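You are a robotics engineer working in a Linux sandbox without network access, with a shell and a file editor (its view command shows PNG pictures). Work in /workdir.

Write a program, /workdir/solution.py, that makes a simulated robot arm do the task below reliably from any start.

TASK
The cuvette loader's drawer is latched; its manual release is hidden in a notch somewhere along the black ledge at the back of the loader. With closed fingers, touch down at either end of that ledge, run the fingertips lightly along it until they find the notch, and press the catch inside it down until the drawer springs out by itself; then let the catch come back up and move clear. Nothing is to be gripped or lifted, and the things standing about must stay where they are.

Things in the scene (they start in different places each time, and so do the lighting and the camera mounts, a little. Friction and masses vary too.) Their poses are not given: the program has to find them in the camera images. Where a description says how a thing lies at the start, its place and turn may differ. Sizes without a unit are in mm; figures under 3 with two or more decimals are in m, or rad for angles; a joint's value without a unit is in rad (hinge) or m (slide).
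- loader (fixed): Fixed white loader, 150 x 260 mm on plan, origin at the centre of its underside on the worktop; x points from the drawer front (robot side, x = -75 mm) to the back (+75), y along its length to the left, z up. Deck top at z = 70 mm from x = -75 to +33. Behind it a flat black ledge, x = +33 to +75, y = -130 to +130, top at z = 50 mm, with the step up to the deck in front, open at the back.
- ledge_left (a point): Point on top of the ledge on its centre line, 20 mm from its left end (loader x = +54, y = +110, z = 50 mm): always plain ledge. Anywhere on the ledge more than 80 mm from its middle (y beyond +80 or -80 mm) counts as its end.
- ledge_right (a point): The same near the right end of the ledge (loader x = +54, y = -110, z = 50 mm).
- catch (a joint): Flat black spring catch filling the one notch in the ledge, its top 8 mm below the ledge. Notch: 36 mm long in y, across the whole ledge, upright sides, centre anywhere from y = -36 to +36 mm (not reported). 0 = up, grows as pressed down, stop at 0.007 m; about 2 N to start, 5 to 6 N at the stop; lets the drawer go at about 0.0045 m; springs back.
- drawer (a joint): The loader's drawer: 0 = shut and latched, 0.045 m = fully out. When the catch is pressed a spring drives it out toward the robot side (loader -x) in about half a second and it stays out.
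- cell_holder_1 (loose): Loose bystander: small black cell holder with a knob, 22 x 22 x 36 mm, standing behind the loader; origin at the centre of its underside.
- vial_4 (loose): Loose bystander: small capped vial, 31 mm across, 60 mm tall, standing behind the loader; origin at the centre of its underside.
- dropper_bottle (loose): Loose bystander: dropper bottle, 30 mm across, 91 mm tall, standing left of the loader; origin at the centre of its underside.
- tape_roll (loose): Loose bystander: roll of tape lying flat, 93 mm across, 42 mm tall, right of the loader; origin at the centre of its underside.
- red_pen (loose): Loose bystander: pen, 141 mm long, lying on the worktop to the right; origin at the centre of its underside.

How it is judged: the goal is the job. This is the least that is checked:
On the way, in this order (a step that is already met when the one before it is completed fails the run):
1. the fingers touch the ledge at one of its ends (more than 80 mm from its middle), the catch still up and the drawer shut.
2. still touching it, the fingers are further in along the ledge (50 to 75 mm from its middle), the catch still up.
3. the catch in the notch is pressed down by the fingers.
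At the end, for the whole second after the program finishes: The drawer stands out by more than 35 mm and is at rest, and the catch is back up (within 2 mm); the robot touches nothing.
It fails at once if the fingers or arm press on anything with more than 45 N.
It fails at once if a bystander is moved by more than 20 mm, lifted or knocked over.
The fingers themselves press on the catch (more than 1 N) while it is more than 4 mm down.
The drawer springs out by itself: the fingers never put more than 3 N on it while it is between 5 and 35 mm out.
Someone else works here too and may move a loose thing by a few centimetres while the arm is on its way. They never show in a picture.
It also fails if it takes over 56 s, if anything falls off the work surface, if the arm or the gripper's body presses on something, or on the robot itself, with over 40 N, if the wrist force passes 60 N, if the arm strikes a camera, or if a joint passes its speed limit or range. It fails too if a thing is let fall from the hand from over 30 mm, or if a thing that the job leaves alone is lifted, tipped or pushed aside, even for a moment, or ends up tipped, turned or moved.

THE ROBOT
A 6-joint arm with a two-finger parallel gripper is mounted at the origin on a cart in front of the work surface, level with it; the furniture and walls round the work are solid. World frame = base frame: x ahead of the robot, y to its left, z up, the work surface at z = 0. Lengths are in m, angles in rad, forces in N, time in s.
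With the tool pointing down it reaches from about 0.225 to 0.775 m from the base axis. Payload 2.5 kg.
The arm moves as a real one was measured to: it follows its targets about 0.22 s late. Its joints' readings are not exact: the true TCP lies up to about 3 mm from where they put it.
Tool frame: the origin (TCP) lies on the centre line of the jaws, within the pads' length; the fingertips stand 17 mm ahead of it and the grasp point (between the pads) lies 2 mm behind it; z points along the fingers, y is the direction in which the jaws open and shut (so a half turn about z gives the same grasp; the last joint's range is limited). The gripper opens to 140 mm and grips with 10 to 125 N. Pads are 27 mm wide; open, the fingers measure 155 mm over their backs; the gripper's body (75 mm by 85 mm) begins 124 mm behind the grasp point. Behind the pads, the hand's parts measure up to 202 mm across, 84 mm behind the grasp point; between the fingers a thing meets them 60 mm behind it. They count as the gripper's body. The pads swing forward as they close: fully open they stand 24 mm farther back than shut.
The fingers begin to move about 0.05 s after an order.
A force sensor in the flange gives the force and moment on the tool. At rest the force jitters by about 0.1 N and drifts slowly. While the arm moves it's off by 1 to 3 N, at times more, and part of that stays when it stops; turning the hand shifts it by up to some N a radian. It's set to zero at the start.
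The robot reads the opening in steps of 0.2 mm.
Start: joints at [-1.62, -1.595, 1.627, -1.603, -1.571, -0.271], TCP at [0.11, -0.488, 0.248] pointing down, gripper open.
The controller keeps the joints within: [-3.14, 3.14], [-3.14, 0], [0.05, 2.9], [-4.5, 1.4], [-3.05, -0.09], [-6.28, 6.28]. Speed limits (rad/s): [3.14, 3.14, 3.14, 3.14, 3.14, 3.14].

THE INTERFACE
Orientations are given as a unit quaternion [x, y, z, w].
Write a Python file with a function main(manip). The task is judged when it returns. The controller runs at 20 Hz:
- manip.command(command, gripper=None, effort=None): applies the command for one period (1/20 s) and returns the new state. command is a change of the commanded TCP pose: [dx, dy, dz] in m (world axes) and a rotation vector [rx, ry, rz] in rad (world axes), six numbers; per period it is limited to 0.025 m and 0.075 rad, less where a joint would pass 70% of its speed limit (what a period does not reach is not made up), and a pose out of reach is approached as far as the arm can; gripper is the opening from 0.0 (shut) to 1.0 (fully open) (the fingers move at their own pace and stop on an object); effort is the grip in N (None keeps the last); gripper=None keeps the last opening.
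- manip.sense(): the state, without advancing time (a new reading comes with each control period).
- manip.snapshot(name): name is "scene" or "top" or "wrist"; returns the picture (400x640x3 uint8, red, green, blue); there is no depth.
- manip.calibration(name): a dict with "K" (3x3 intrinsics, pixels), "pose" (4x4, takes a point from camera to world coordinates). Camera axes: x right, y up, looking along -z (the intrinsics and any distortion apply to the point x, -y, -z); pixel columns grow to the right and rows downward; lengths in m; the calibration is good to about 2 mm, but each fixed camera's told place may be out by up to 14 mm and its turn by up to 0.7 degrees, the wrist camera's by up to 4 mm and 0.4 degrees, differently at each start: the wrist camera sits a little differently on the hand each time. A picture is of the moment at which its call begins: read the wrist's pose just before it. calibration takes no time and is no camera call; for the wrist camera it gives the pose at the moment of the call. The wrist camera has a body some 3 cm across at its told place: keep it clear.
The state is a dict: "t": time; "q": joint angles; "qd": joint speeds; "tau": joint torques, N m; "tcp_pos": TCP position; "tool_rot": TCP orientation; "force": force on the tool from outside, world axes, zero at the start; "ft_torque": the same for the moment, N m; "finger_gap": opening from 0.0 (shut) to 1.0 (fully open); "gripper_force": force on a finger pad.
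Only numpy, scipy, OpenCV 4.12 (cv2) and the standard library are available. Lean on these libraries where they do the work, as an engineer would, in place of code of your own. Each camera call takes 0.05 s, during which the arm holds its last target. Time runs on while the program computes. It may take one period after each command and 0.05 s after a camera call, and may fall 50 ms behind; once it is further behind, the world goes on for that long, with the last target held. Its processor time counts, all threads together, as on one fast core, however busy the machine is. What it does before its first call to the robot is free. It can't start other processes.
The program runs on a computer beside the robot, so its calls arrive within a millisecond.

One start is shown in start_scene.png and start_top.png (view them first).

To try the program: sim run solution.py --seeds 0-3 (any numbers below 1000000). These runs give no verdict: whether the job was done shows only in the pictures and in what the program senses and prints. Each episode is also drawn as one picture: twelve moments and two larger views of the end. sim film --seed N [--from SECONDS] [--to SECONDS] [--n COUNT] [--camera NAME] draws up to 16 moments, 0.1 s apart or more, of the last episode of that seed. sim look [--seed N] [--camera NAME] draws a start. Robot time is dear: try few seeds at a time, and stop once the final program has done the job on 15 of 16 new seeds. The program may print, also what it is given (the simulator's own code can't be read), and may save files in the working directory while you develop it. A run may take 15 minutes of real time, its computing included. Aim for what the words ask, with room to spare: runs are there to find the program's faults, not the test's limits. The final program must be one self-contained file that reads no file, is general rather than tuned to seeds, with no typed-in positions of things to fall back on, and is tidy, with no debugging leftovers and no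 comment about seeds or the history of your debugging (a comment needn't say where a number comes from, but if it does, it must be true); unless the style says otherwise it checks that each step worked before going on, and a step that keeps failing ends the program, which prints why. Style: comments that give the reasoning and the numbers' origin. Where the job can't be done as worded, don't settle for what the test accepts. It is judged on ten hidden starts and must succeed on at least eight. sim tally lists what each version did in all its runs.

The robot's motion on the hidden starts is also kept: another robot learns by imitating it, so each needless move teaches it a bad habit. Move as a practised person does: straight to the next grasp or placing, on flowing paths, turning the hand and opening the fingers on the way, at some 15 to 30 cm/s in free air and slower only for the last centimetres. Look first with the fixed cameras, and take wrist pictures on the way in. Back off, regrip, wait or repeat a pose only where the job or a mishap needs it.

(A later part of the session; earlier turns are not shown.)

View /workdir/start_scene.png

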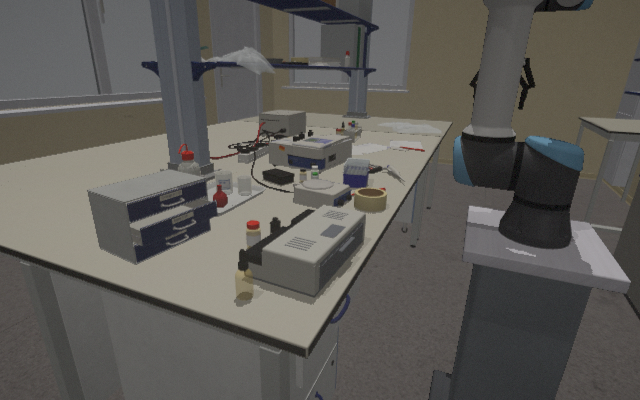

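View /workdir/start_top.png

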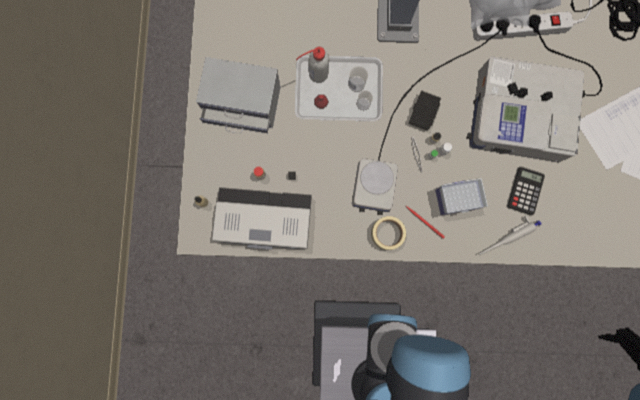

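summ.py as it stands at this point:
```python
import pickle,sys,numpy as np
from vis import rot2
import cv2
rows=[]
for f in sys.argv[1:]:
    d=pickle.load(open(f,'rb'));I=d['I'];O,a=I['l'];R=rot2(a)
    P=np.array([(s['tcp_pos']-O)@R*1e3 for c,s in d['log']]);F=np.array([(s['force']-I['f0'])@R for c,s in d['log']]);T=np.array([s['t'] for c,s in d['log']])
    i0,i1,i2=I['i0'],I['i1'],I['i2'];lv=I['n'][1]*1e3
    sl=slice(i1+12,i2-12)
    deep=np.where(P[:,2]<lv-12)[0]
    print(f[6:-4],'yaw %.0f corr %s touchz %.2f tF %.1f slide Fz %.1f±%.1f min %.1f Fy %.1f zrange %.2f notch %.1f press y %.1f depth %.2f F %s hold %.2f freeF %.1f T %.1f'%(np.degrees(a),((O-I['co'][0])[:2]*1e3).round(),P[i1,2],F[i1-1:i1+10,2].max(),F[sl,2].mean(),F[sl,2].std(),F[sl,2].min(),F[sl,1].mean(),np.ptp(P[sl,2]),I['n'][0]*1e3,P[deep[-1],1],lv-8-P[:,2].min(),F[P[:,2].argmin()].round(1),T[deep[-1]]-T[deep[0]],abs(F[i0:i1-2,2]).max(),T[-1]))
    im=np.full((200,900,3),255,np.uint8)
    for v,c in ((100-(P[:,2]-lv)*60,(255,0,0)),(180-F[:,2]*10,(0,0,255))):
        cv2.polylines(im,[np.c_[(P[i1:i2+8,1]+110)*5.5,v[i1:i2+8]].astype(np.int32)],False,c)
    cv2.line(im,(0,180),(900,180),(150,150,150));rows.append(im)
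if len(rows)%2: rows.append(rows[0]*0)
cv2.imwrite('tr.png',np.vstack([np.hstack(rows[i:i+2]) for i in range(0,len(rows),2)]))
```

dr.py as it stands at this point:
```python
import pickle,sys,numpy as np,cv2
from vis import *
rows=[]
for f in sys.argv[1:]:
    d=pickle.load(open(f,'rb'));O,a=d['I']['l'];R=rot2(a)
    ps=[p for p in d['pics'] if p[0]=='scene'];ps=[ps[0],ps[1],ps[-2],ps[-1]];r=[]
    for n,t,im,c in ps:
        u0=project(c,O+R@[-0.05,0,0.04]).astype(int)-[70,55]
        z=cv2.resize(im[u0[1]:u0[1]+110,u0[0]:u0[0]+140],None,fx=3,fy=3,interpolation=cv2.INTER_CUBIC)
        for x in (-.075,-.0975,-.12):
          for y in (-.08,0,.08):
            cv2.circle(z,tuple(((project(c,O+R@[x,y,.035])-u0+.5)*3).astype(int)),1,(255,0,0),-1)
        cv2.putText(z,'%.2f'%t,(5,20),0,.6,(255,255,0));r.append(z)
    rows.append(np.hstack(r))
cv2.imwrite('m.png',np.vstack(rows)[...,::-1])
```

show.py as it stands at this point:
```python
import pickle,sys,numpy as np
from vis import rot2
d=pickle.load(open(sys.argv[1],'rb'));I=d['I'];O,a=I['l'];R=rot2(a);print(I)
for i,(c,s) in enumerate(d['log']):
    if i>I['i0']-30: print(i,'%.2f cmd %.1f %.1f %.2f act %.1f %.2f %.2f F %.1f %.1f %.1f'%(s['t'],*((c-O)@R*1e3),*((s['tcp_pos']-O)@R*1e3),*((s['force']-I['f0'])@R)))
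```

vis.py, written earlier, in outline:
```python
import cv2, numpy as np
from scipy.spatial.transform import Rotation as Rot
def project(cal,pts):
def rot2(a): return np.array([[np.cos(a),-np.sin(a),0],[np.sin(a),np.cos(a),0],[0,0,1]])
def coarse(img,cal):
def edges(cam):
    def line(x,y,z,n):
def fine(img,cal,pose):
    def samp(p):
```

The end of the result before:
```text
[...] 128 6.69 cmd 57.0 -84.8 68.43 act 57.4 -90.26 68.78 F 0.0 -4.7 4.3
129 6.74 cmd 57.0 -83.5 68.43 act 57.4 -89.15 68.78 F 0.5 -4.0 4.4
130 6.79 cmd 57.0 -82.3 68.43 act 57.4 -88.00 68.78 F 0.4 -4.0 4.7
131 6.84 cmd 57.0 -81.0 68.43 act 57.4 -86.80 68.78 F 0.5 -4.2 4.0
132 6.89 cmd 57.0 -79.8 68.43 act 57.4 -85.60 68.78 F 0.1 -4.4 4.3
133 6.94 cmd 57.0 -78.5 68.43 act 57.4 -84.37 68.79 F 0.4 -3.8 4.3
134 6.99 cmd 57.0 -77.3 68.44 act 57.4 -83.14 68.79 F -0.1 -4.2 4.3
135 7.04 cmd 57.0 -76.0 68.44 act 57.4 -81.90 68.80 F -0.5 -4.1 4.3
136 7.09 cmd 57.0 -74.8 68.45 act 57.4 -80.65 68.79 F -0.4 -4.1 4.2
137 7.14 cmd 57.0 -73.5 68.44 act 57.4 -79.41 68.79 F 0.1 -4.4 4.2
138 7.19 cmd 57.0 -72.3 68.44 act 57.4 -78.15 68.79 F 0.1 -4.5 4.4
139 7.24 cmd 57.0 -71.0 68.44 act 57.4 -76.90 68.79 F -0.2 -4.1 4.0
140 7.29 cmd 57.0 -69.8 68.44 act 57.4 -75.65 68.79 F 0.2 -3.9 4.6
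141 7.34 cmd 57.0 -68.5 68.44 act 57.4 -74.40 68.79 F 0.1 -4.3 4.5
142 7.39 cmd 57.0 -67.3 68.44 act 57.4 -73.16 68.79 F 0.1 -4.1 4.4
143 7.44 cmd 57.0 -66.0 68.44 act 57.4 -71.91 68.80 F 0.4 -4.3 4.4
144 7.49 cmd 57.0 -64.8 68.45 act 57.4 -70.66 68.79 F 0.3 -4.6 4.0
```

```bash
cd /workdir; sed -n '15,52p;160,330p' solution.py; awk 'length>100' solution.py
```

```bash
cd /workdir; rm d/run_*; sim run t.py --seeds 100-107 | grep -v drawn; python3 summ.py d/run_*; python3 dr.py d/run_*; python3 -c "
import cv2;m=cv2.imread('m.png');cv2.imwrite('m.png',cv2.resize(m,None,fx=.55,fy=.55,interpolation=cv2.INTER_AREA))"
```

View /workdir/m.png

View /workdir/tr.png

```text

DT = 0.05                       # control period
UP = np.array([0.0, 0.0, 1.0])

# Sizes from the task description.
FRONT_X, STEP_X, BACK_X = -0.075, 0.033, 0.075
HALF_LENGTH = 0.130
LEDGE_Z, DECK_Z = 0.050, 0.070
NOTCH_LENGTH, NOTCH_RANGE = 0.036, 0.036
CATCH_DEPTH = 0.008             # catch top below the ledge
DRAWER_TRAVEL = 0.045
TIP_AHEAD = 0.017               # fingertips ahead of the TCP

# The jaws' opening direction lies along the ledge: the shut tips are 15 mm thick
# (measured in wrist pictures), which leaves 21 mm of play in the notch.
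TIP_THICKNESS = 0.015
NOTCH_PLAY = NOTCH_LENGTH - TIP_THICKNESS
# The 27 mm pads run 3 mm behind the ledge's centre line: 10 mm clear of the step
# (the wrist camera may be 6 mm out) and still inside the back edge.
TRACK_X = 0.057
START_Y = -0.106                # midway in the end zone, which is 80 to 130 mm out
HOVER = 0.0045                  # the arm's 3 mm height error and a margin
# Laid flat the rubber tips judder. Leaning back they glide on their trailing edge,
# like a ski, and drop cleanly when that edge reaches the notch.
LEAN = np.radians(3)

CRUISE, ACCEL = 0.28, 0.5       # free air
TOUCH_SPEED = 0.004             # with the arm's lag this lands with about 10 N
SLIDE_SPEED = 0.025             # gives 0.8 s over the notch's play to notice it
# Sliding on the ledge the arm pushes 8 to 15 N per mm of target below it (measured;
# softer at long reach), so this makes 3 to 5 N.
PRELOAD = 0.00035
SINK = 0.0005                   # well beyond the ledge's measured unevenness of 0.2 mm
# Between the release (4.5 mm) and the stop (7 mm), after 0.3 mm of give in the arm.
CATCH_STROKE = 0.0064
FORCE_LIMIT = 25.0              # well under the task's 45 N




def drawer_change(before, after, loader):
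    """Share of the drawer's path that looks different in two scene pictures."""
    x, y = np.meshgrid(np.linspace(FRONT_X - DRAWER_TRAVEL - 0.010, FRONT_X, 25),
                       np.linspace(-0.09, 0.09, 40))
    points = loader.to_world(np.dstack([x, y, np.full_like(x, DECK_Z / 2)]))
    return np.mean(abs(after.sample(points) - before.sample(points)) > 0.15)


class Arm:
    """Takes absolute targets and sends the changes that the controller wants."""

    def __init__(self, manip):
        self.manip = manip
        self.state = manip.sense()
        self.target = np.array(self.state["tcp_pos"])
        self.attitude = Rotation.from_quat(self.state["tool_rot"])
        self.force_zero = np.zeros(3)

    @property
    def position(self):
        return np.array(self.state["tcp_pos"])

    @property
    def force(self):
        return self.state["force"] - self.force_zero

    def step(self, target, attitude=None):
        """One control period, with the fingers shut."""
        attitude = self.attitude if attitude is None else attitude
        change = np.r_[target - self.target, (attitude * self.attitude.inv()).as_rotvec()]
        self.state = self.manip.command(change, gripper=0.0)
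        self.target, self.attitude = np.array(target), attitude

    def feel(self, target, attitude=None):
        """A step that stops the job if the hand runs into something."""
        self.step(target, attitude)
        if np.linalg.norm(self.force) > FORCE_LIMIT:
            raise StepFailed("the fingers met an unexpected resistance")

    def rise(self, height, duration):
        """Lift straight up from where the hand is, which also sheds any load."""
        start, steps = self.position, round(duration / DT)
        for i in range(1, steps + 1):
            self.step(start + height * smoothstep(i / steps) * UP)
        for _ in range(5):                          # the arm follows 0.22 s late
            self.step(self.target)


def look(manip, camera, locate, *prior):
    """Locate the loader in a picture, taking another only if that fails."""
    for _ in range(3):
        loader = locate(Picture(manip, camera), *prior)
        if loader is not None:
            return loader
    raise StepFailed(f"the {camera} camera does not show the loader's ledge")


def approach(arm, loader):
    """Fly in one curve to just above the ledge's right end; returns the loader's
    pose as corrected by the wrist camera on the way."""
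    def hover_pose(loader):
        point = loader.to_world([TRACK_X, START_Y, LEDGE_Z + TIP_AHEAD + HOVER])
        return np.r_[point, loader.yaw]

    # A Bezier curve that sets off level and comes down plumb beside the step.
    start, start_attitude = arm.target, arm.attitude
    planned = hover_pose(loader)
    goal = planned[:3]
    controls = np.array([start, start + 0.4 * (goal - start) * [1, 1, 0],
                         goal + 0.22 * UP, goal + 0.10 * UP, goal])
    curve = BPoly(controls[:, None], [0, 1])(np.linspace(0, 1, 400))
    arc = np.r_[0, np.cumsum(np.linalg.norm(np.diff(curve, axis=0), axis=1))]

    # Path left at each wrist picture. The first takes out the top camera's error early;
    # the second is sharper and must succeed, as the tips are still well above the deck.
    first_look, last_look = 0.18, 0.08
    aim, left, speed = planned, arc[-1], 0.0
    while left > 0:
        # Braking in proportion to the path left makes the last centimetres slow.
        speed = min(speed + ACCEL * DT, CRUISE, TOUCH_SPEED + 3.0 * left)
        before, left = left, max(left - speed * DT, 0.0)
        done = arc[-1] - left
        aim = aim + 0.2 * (hover_pose(loader) - aim)        # blends corrections in
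        point = [np.interp(done, arc, c) for c in curve.T] + aim[:3] - goal
        # Fingers down and tool x along loader x, which puts the camera behind the
        # ledge, where the hand does not hide it.
        final = Rotation.from_euler("xz", [np.pi + LEAN, aim[3]])
        swing = (final * start_attitude.inv()).as_rotvec()
        share = smoothstep(done / (arc[-1] - 0.10))
        arm.feel(point, Rotation.from_rotvec(share * swing) * start_attitude)

        if left < first_look <= before:
            loader = refine_loader(Picture(arm.manip, "wrist"), loader) or loader
        if left < last_look <= before:
            loader = look(arm.manip, "wrist", refine_loader, loader)
        # Turning the hand shifts the force sensor's zero, so follow it while in free air.
        arm.force_zero = arm.force_zero + 0.3 * arm.force

    if arm.state["finger_gap"] > 0.02:
        raise StepFailed("the fingers did not shut")
    if np.linalg.norm(arm.position - arm.target) > 0.004:
        raise StepFailed("the arm did not arrive above the ledge")
    return loader


def touch_down(arm):
    """Creep down until the ledge pushes back."""
    lowest = LEDGE_Z + TIP_AHEAD - HOVER - 0.001
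    while arm.force[2] < 2.0:                       # free-air noise here is under 1 N
        if arm.position[2] < lowest:
            raise StepFailed("the ledge is not under the fingers")
        arm.feel(arm.target - TOUCH_SPEED * DT * UP)


def slide_to_notch(arm, loader):
    """Slide left until the tips sink. Returns the loader y of the notch's middle
    and the TCP's height on the ledge just before it.

    The force reading drifts by newtons in motion but the height reading is clean,
    so the target is kept PRELOAD below the measured height. That holds a light,
    even pressure on the ledge, and over the notch it lets the tips sink.
    """
    farthest = NOTCH_RANGE + NOTCH_PLAY / 2 + 0.010     # 10 mm for camera error and lag
    y, speed = loader.to_local(arm.target)[1], 0.0
    trail = []                                      # measured y and z
    while y < farthest:
        speed = min(speed + 0.1 * DT, SLIDE_SPEED)  # up to speed in a quarter second
        y += speed * DT
        arm.feel(loader.to_world([TRACK_X, y, arm.position[2] - PRELOAD]))
        trail.append(loader.to_local(arm.position)[1:])

        ys, zs = np.array(trail[-16:]).T
        level = np.median(zs[:6])                   # the ledge 0.5 to 0.8 s ago
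        if zs[-1] > level - SINK:
            continue
        if ys[-1] > -farthest:
            # The tips began to sink where their trailing edge left the ledge.
            return ys[zs > level - SINK / 2][-1] + NOTCH_PLAY / 2, level
        # No notch lies this far out, so the touch was a false reading: land again.
        touch_down(arm)
        trail, speed = [], 0.0
    raise StepFailed("no notch was felt along the ledge")


def press_catch(arm, loader, notch_y, level):
    """Press the catch and hold it until the drawer is seen to have come out."""
    shut = Picture(arm.manip, "scene")
    _, y0, z0 = loader.to_local(arm.target)
    y1 = max(y0, notch_y)                           # a little past the middle will do
    z1 = level - CATCH_DEPTH - CATCH_STROKE
    steps = 20                                      # 1 s: 15 mm/s on average
    for i in range(1, steps + 1):
        y = y0 + (y1 - y0) * smoothstep(i / 4)
        arm.feel(loader.to_world([TRACK_X, y, z0 + (z1 - z0) * smoothstep(i / steps)]))

    # The drawer is out once its path looks changed (an open drawer alters 60 to 90 %
    # of it) and has stopped changing.
    previous = shut
    for _ in range(20):                             # 3 s; the drawer needs about 0.5 s
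        for _ in range(2):
            arm.feel(arm.target)
        now = Picture(arm.manip, "scene")
        if drawer_change(shut, now, loader) > 0.25 and drawer_change(previous, now, loader) < 0.1:
            return
        previous = now
    raise StepFailed(f"the drawer stayed shut with {arm.force[2]:.1f} N on the catch")


def main(manip):
```

```text
seed 100: ran (12.49 s, 0.09 s of it while the program computed)
  peaks (forces smoothed over 0.04 s; joint_speed as a share of its limit): {'wrist_N': 12.0, 'joint_speed': 0.25}
  printed:
    fit 0.49 0.18; fit 0.43 0.30; Drawer released; the notch was at y = -37 mm.
    d/run_0.4964_0.2819.pkl [0.64, 0.64, 0.94, 0.83, 0.91, 0.37, 0.91, 0.0]
seed 101: ran (15.14 s, 0.09 s of it while the program computed)
  peaks (forces smoothed over 0.04 s; joint_speed as a share of its limit): {'wrist_N': 13.48, 'joint_speed': 0.26}
  printed:
    fit 0.80 0.30; fit 0.88 0.40; Drawer released; the notch was at y = +30 mm.
    d/run_0.4478_0.2897.pkl [0.41, 0.41, 0.58, 0.56, 0.58, 0.32, 0.58, 0.0]
seed 102: ran (14.21 s, 0.11 s of it while the program computed)
  peaks (forces smoothed over 0.04 s; joint_speed as a share of its limit): {'wrist_N': 14.1, 'joint_speed': 0.26}
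  printed:
    fit 0.71 0.54; fit 0.80 0.47; Drawer released; the notch was at y = +0 mm.
    d/run_0.5040_0.3535.pkl [0.74, 0.74, 0.73, 0.7, 0.7, 0.15, 0.7, 0.0]
seed 103: ran (12.88 s, 0.08 s of it while the program computed)
  peaks (forces smoothed over 0.04 s; joint_speed as a share of its limit): {'wrist_N': 9.53, 'joint_speed': 0.26}
  printed:
    fit 0.48 0.22; fit 0.53 0.40; Drawer released; the notch was at y = -27 mm.
    d/run_0.4641_0.3224.pkl [0.55, 0.55, 0.82, 0.77, 0.82, 0.51, 0.81, 0.0]
seed 104: ran (14.63 s, 0.08 s of it while the program computed)
  peaks (forces smoothed over 0.04 s; joint_speed as a share of its limit): {'wrist_N': 22.06, 'joint_speed': 0.28}
  printed:
    fit 0.60 0.33; fit 0.61 0.39; Drawer released; the notch was at y = +18 mm.
    d/run_0.4376_0.3541.pkl [0.48, 0.48, 0.82, 0.69, 0.8, 0.09]
seed 105: ran (13.36 s, 0.11 s of it while the program computed)
  peaks (forces smoothed over 0.04 s; joint_speed as a share of its limit): {'wrist_N': 9.64, 'joint_speed': 0.23}
  printed:
    fit 0.75 0.21; fit 0.85 0.51; Drawer released; the notch was at y = -19 mm.
    d/run_0.5430_0.2800.pkl [0.57, 0.57, 0.87, 0.75, 0.84, 0.18, 0.84, 0.0]
seed 106: ran (13.07 s, 0.12 s of it while the program computed)
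  peaks (forces smoothed over 0.04 s; joint_speed as a share of its limit): {'wrist_N': 14.58, 'joint_speed': 0.26}
  printed:
    fit 0.38 0.23; fit 0.34 0.15; Drawer released; the notch was at y = -26 mm.
    d/run_0.4830_0.3560.pkl [0.43, 0.43, 0.88, 0.69, 0.93, 0.38, 0.94, 0.0]
seed 107: ran (12.6 s, 0.1 s of it while the program computed)
  peaks (forces smoothed over 0.04 s; joint_speed as a share of its limit): {'wrist_N': 10.77, 'joint_speed': 0.26}
  printed:
    fit 0.80 0.26; fit 0.91 0.57; Drawer released; the notch was at y = -31 mm.
    d/run_0.4387_0.2671.pkl [0.34, 0.34, 0.52, 0.45, 0.51, 0.43, 0.52, 0.0]
8 run
0.4376_0.3541 yaw -9 corr [12.  1.] touchz 68.71 tF 15.1 slide Fz 5.8±0.8 min 0.8 Fy -6.6 zrange 0.21 notch 17.6 press y 20.3 depth 6.02 F [-1.  -0.9  4.4] hold 0.65 freeF 0.7 T 13.2
0.4387_0.2671 yaw 7 corr [-0. 12.] touchz 68.69 tF 8.1 slide Fz 4.2±0.3 min 3.4 Fy -4.3 zrange 0.02 notch -31.3 press y -31.0 depth 6.10 F [-1.1 -0.3  4.4] hold 0.80 freeF 0.6 T 11.2
0.4478_0.2897 yaw 3 corr [-5.  7.] touchz 68.70 tF 9.5 slide Fz 4.5±0.7 min 0.5 Fy -5.4 zrange 0.20 notch 30.2 press y 31.5 depth 6.07 F [-0.7 -0.5  4.5] hold 0.80 freeF 0.9 T 13.7
0.4641_0.3224 yaw 10 corr [ -6. -24.] touchz 68.72 tF 7.7 slide Fz 3.8±0.2 min 3.3 Fy -3.9 zrange 0.02 notch -27.4 press y -27.4 depth 6.09 F [-1.8 -0.2  4.3] hold 0.80 freeF 0.3 T 11.5
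0.4830_0.3560 yaw -1 corr [ 0. 13.] touchz 68.75 tF 10.1 slide Fz 4.3±0.3 min 3.7 Fy -5.1 zrange 0.03 notch -26.4 press y -26.4 depth 6.04 F [-0.3 -1.   4.1] hold 0.80 freeF 0.3 T 11.7
0.4964_0.2819 yaw -5 corr [ 2. 23.] touchz 68.73 tF 9.3 slide Fz 4.4±0.3 min 3.8 Fy -4.3 zrange 0.03 notch -37.4 press y -34.8 depth 6.06 F [-1.1 -0.3  4.3] hold 0.80 freeF 0.6 T 11.1
0.5040_0.3535 yaw -5 corr [-17. -12.] touchz 68.73 tF 10.2 slide Fz 4.4±0.6 min 2.5 Fy -5.0 zrange 0.20 notch 0.2 press y 1.5 depth 6.04 F [-1.1 -0.7  4.5] hold 0.80 freeF 0.6 T 12.8
0.5430_0.2800 yaw 1 corr [-16. -19.] touchz 68.76 tF 7.3 slide Fz 3.2±0.6 min 0.6 Fy -3.7 zrange 0.19 notch -18.6 press y -17.3 depth 6.04 F [-1.4 -0.5  4.2] hold 0.80 freeF 0.5 T 12.0
```

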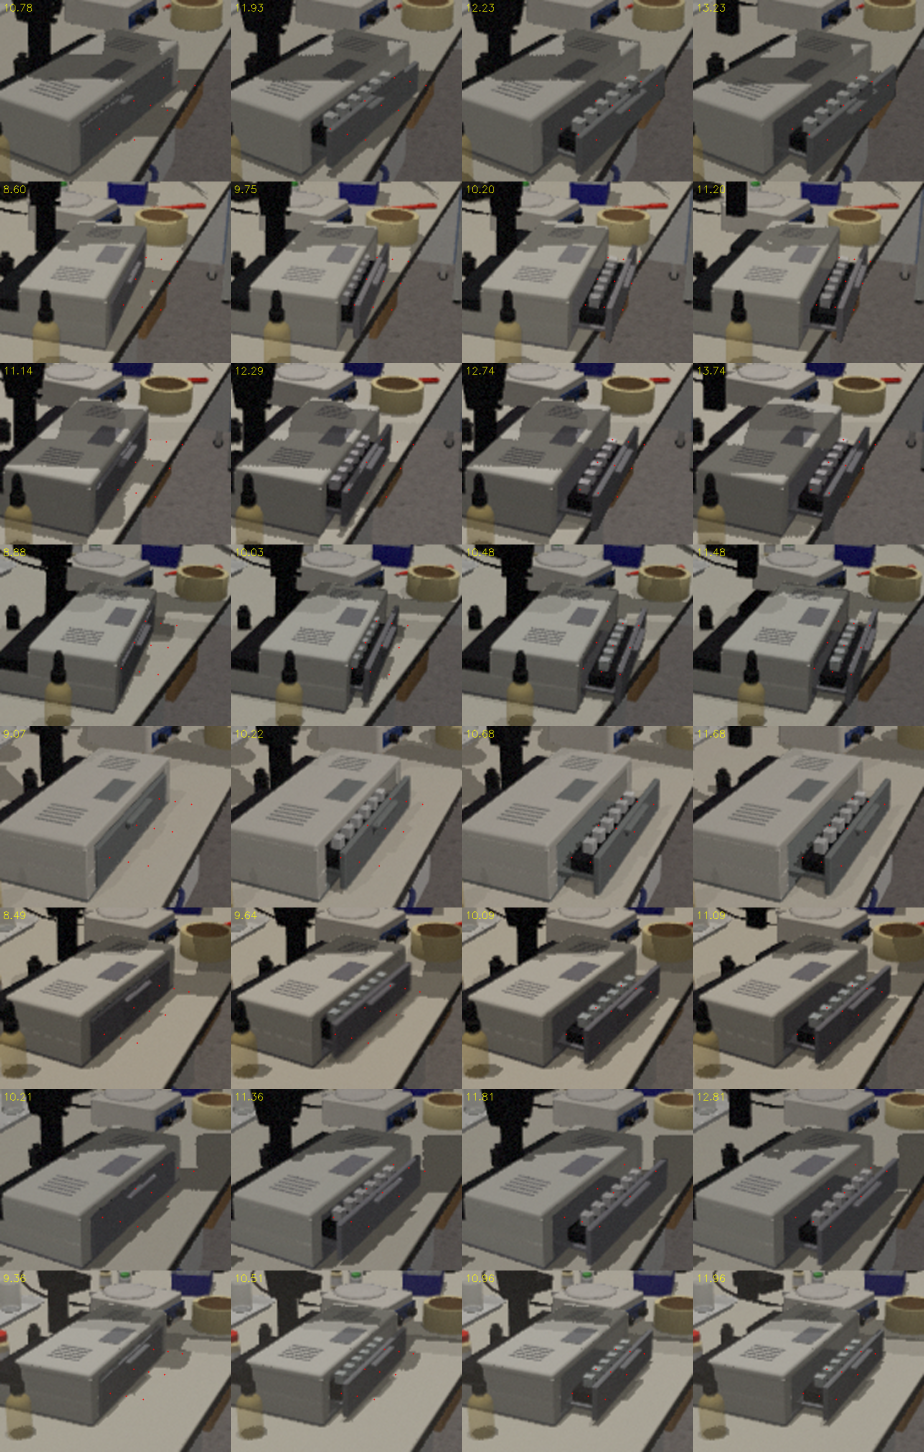

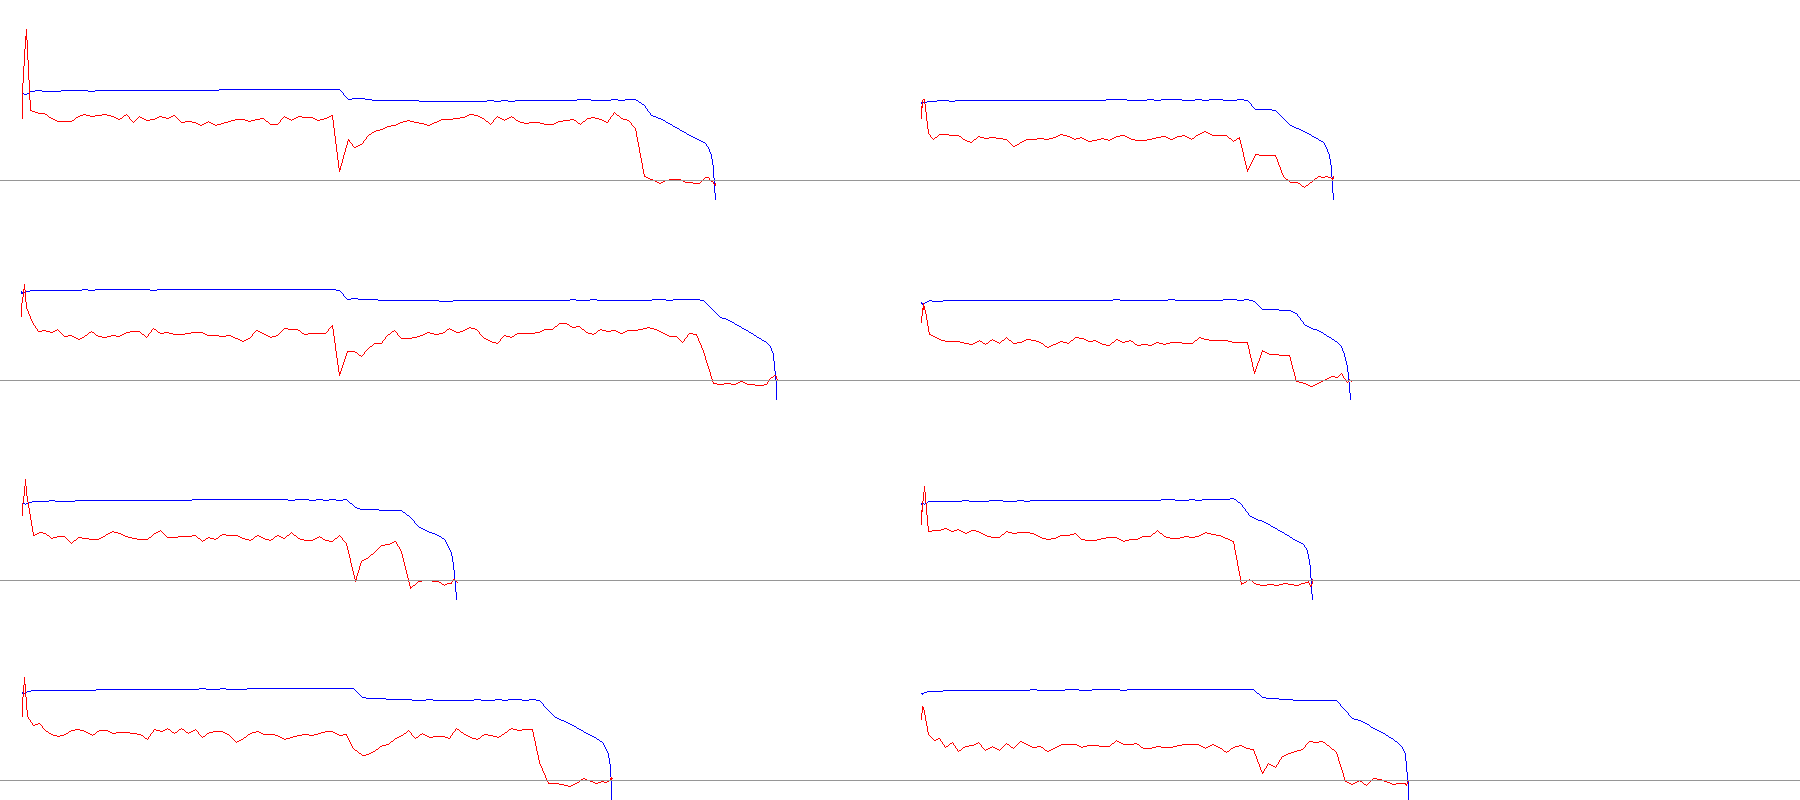

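```bash
cd /workdir; python3 show.py d/run_0.4376* | sed -n '46,64p'; cat > wv.py <<'E'
import pickle,sys,numpy as np,cv2
from vis import *
rows=[]
for f in sys.argv[1:]:
    d=pickle.load(open(f,'rb'));O,a=d['I']['l'];R=rot2(a);r=[]
    for n,t,im,c in [p for p in d['pics'] if p[0]=='wrist']:
        im=cv2.resize(im[130:330,20:420],None,fx=2,fy=2,interpolation=cv2.INTER_CUBIC)
        for e in edges((c['pose'][:3,3]-O)@R):
            for u in (project(c,O+e[0]@R.T)-[20,130]+.5)*2-.5: cv2.circle(im,tuple(u.round().astype(int)),1,(255,0,0),-1)
        r.append(im)
    rows.append(np.hstack(r))
cv2.imwrite('m.png',np.vstack(rows)[...,::-1])
E
python3 wv.py d/run_0.4830* d/run_0.4964* d/run_0.4641*
```

View /workdir/m.png

```text
105 5.53 cmd 57.0 -106.0 68.30 act 57.0 -106.00 69.17 F 0.3 -0.3 0.2
106 5.58 cmd 57.0 -106.0 68.10 act 57.0 -106.00 68.97 F 0.3 -0.1 0.1
107 5.63 cmd 57.0 -106.0 67.90 act 57.0 -106.00 68.78 F -0.0 -0.5 2.6
108 5.68 cmd 57.0 -105.8 68.43 act 57.0 -105.99 68.71 F -2.0 -1.1 6.2
109 5.73 cmd 57.0 -105.3 68.36 act 57.0 -105.97 68.68 F -2.9 -1.6 8.1
110 5.78 cmd 57.0 -104.5 68.33 act 57.0 -105.92 68.69 F -3.1 -2.3 8.2
111 5.83 cmd 57.0 -103.5 68.34 act 57.0 -105.83 68.69 F -3.2 -3.8 9.1
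112 5.88 cmd 57.0 -102.3 68.34 act 57.0 -105.68 68.68 F -4.0 -6.3 10.2
113 5.93 cmd 57.0 -101.0 68.33 act 57.1 -105.49 68.67 F -5.3 -10.1 12.5
114 5.98 cmd 57.0 -99.8 68.32 act 57.1 -105.25 68.66 F -6.8 -15.4 15.1
115 6.03 cmd 57.0 -98.5 68.31 act 57.2 -104.51 68.71 F -0.3 -7.0 7.0
116 6.08 cmd 57.0 -97.3 68.36 act 57.4 -102.90 68.73 F -0.1 -6.8 6.7
117 6.13 cmd 57.0 -96.0 68.38 act 57.5 -101.88 68.72 F -0.2 -7.6 6.7
118 6.18 cmd 57.0 -94.8 68.37 act 57.5 -100.69 68.72 F 0.0 -6.7 6.2
119 6.23 cmd 57.0 -93.5 68.37 act 57.5 -99.48 68.72 F -0.3 -6.6 5.8
120 6.28 cmd 57.0 -92.3 68.37 act 57.5 -98.26 68.72 F 0.3 -6.7 5.8
121 6.33 cmd 57.0 -91.0 68.37 act 57.5 -97.03 68.72 F 0.1 -6.7 5.9
122 6.38 cmd 57.0 -89.8 68.37 act 57.5 -95.80 68.72 F 0.8 -6.4 6.4
123 6.43 cmd 57.0 -88.5 68.37 act 57.5 -94.55 68.73 F -0.2 -7.1 6.5
```

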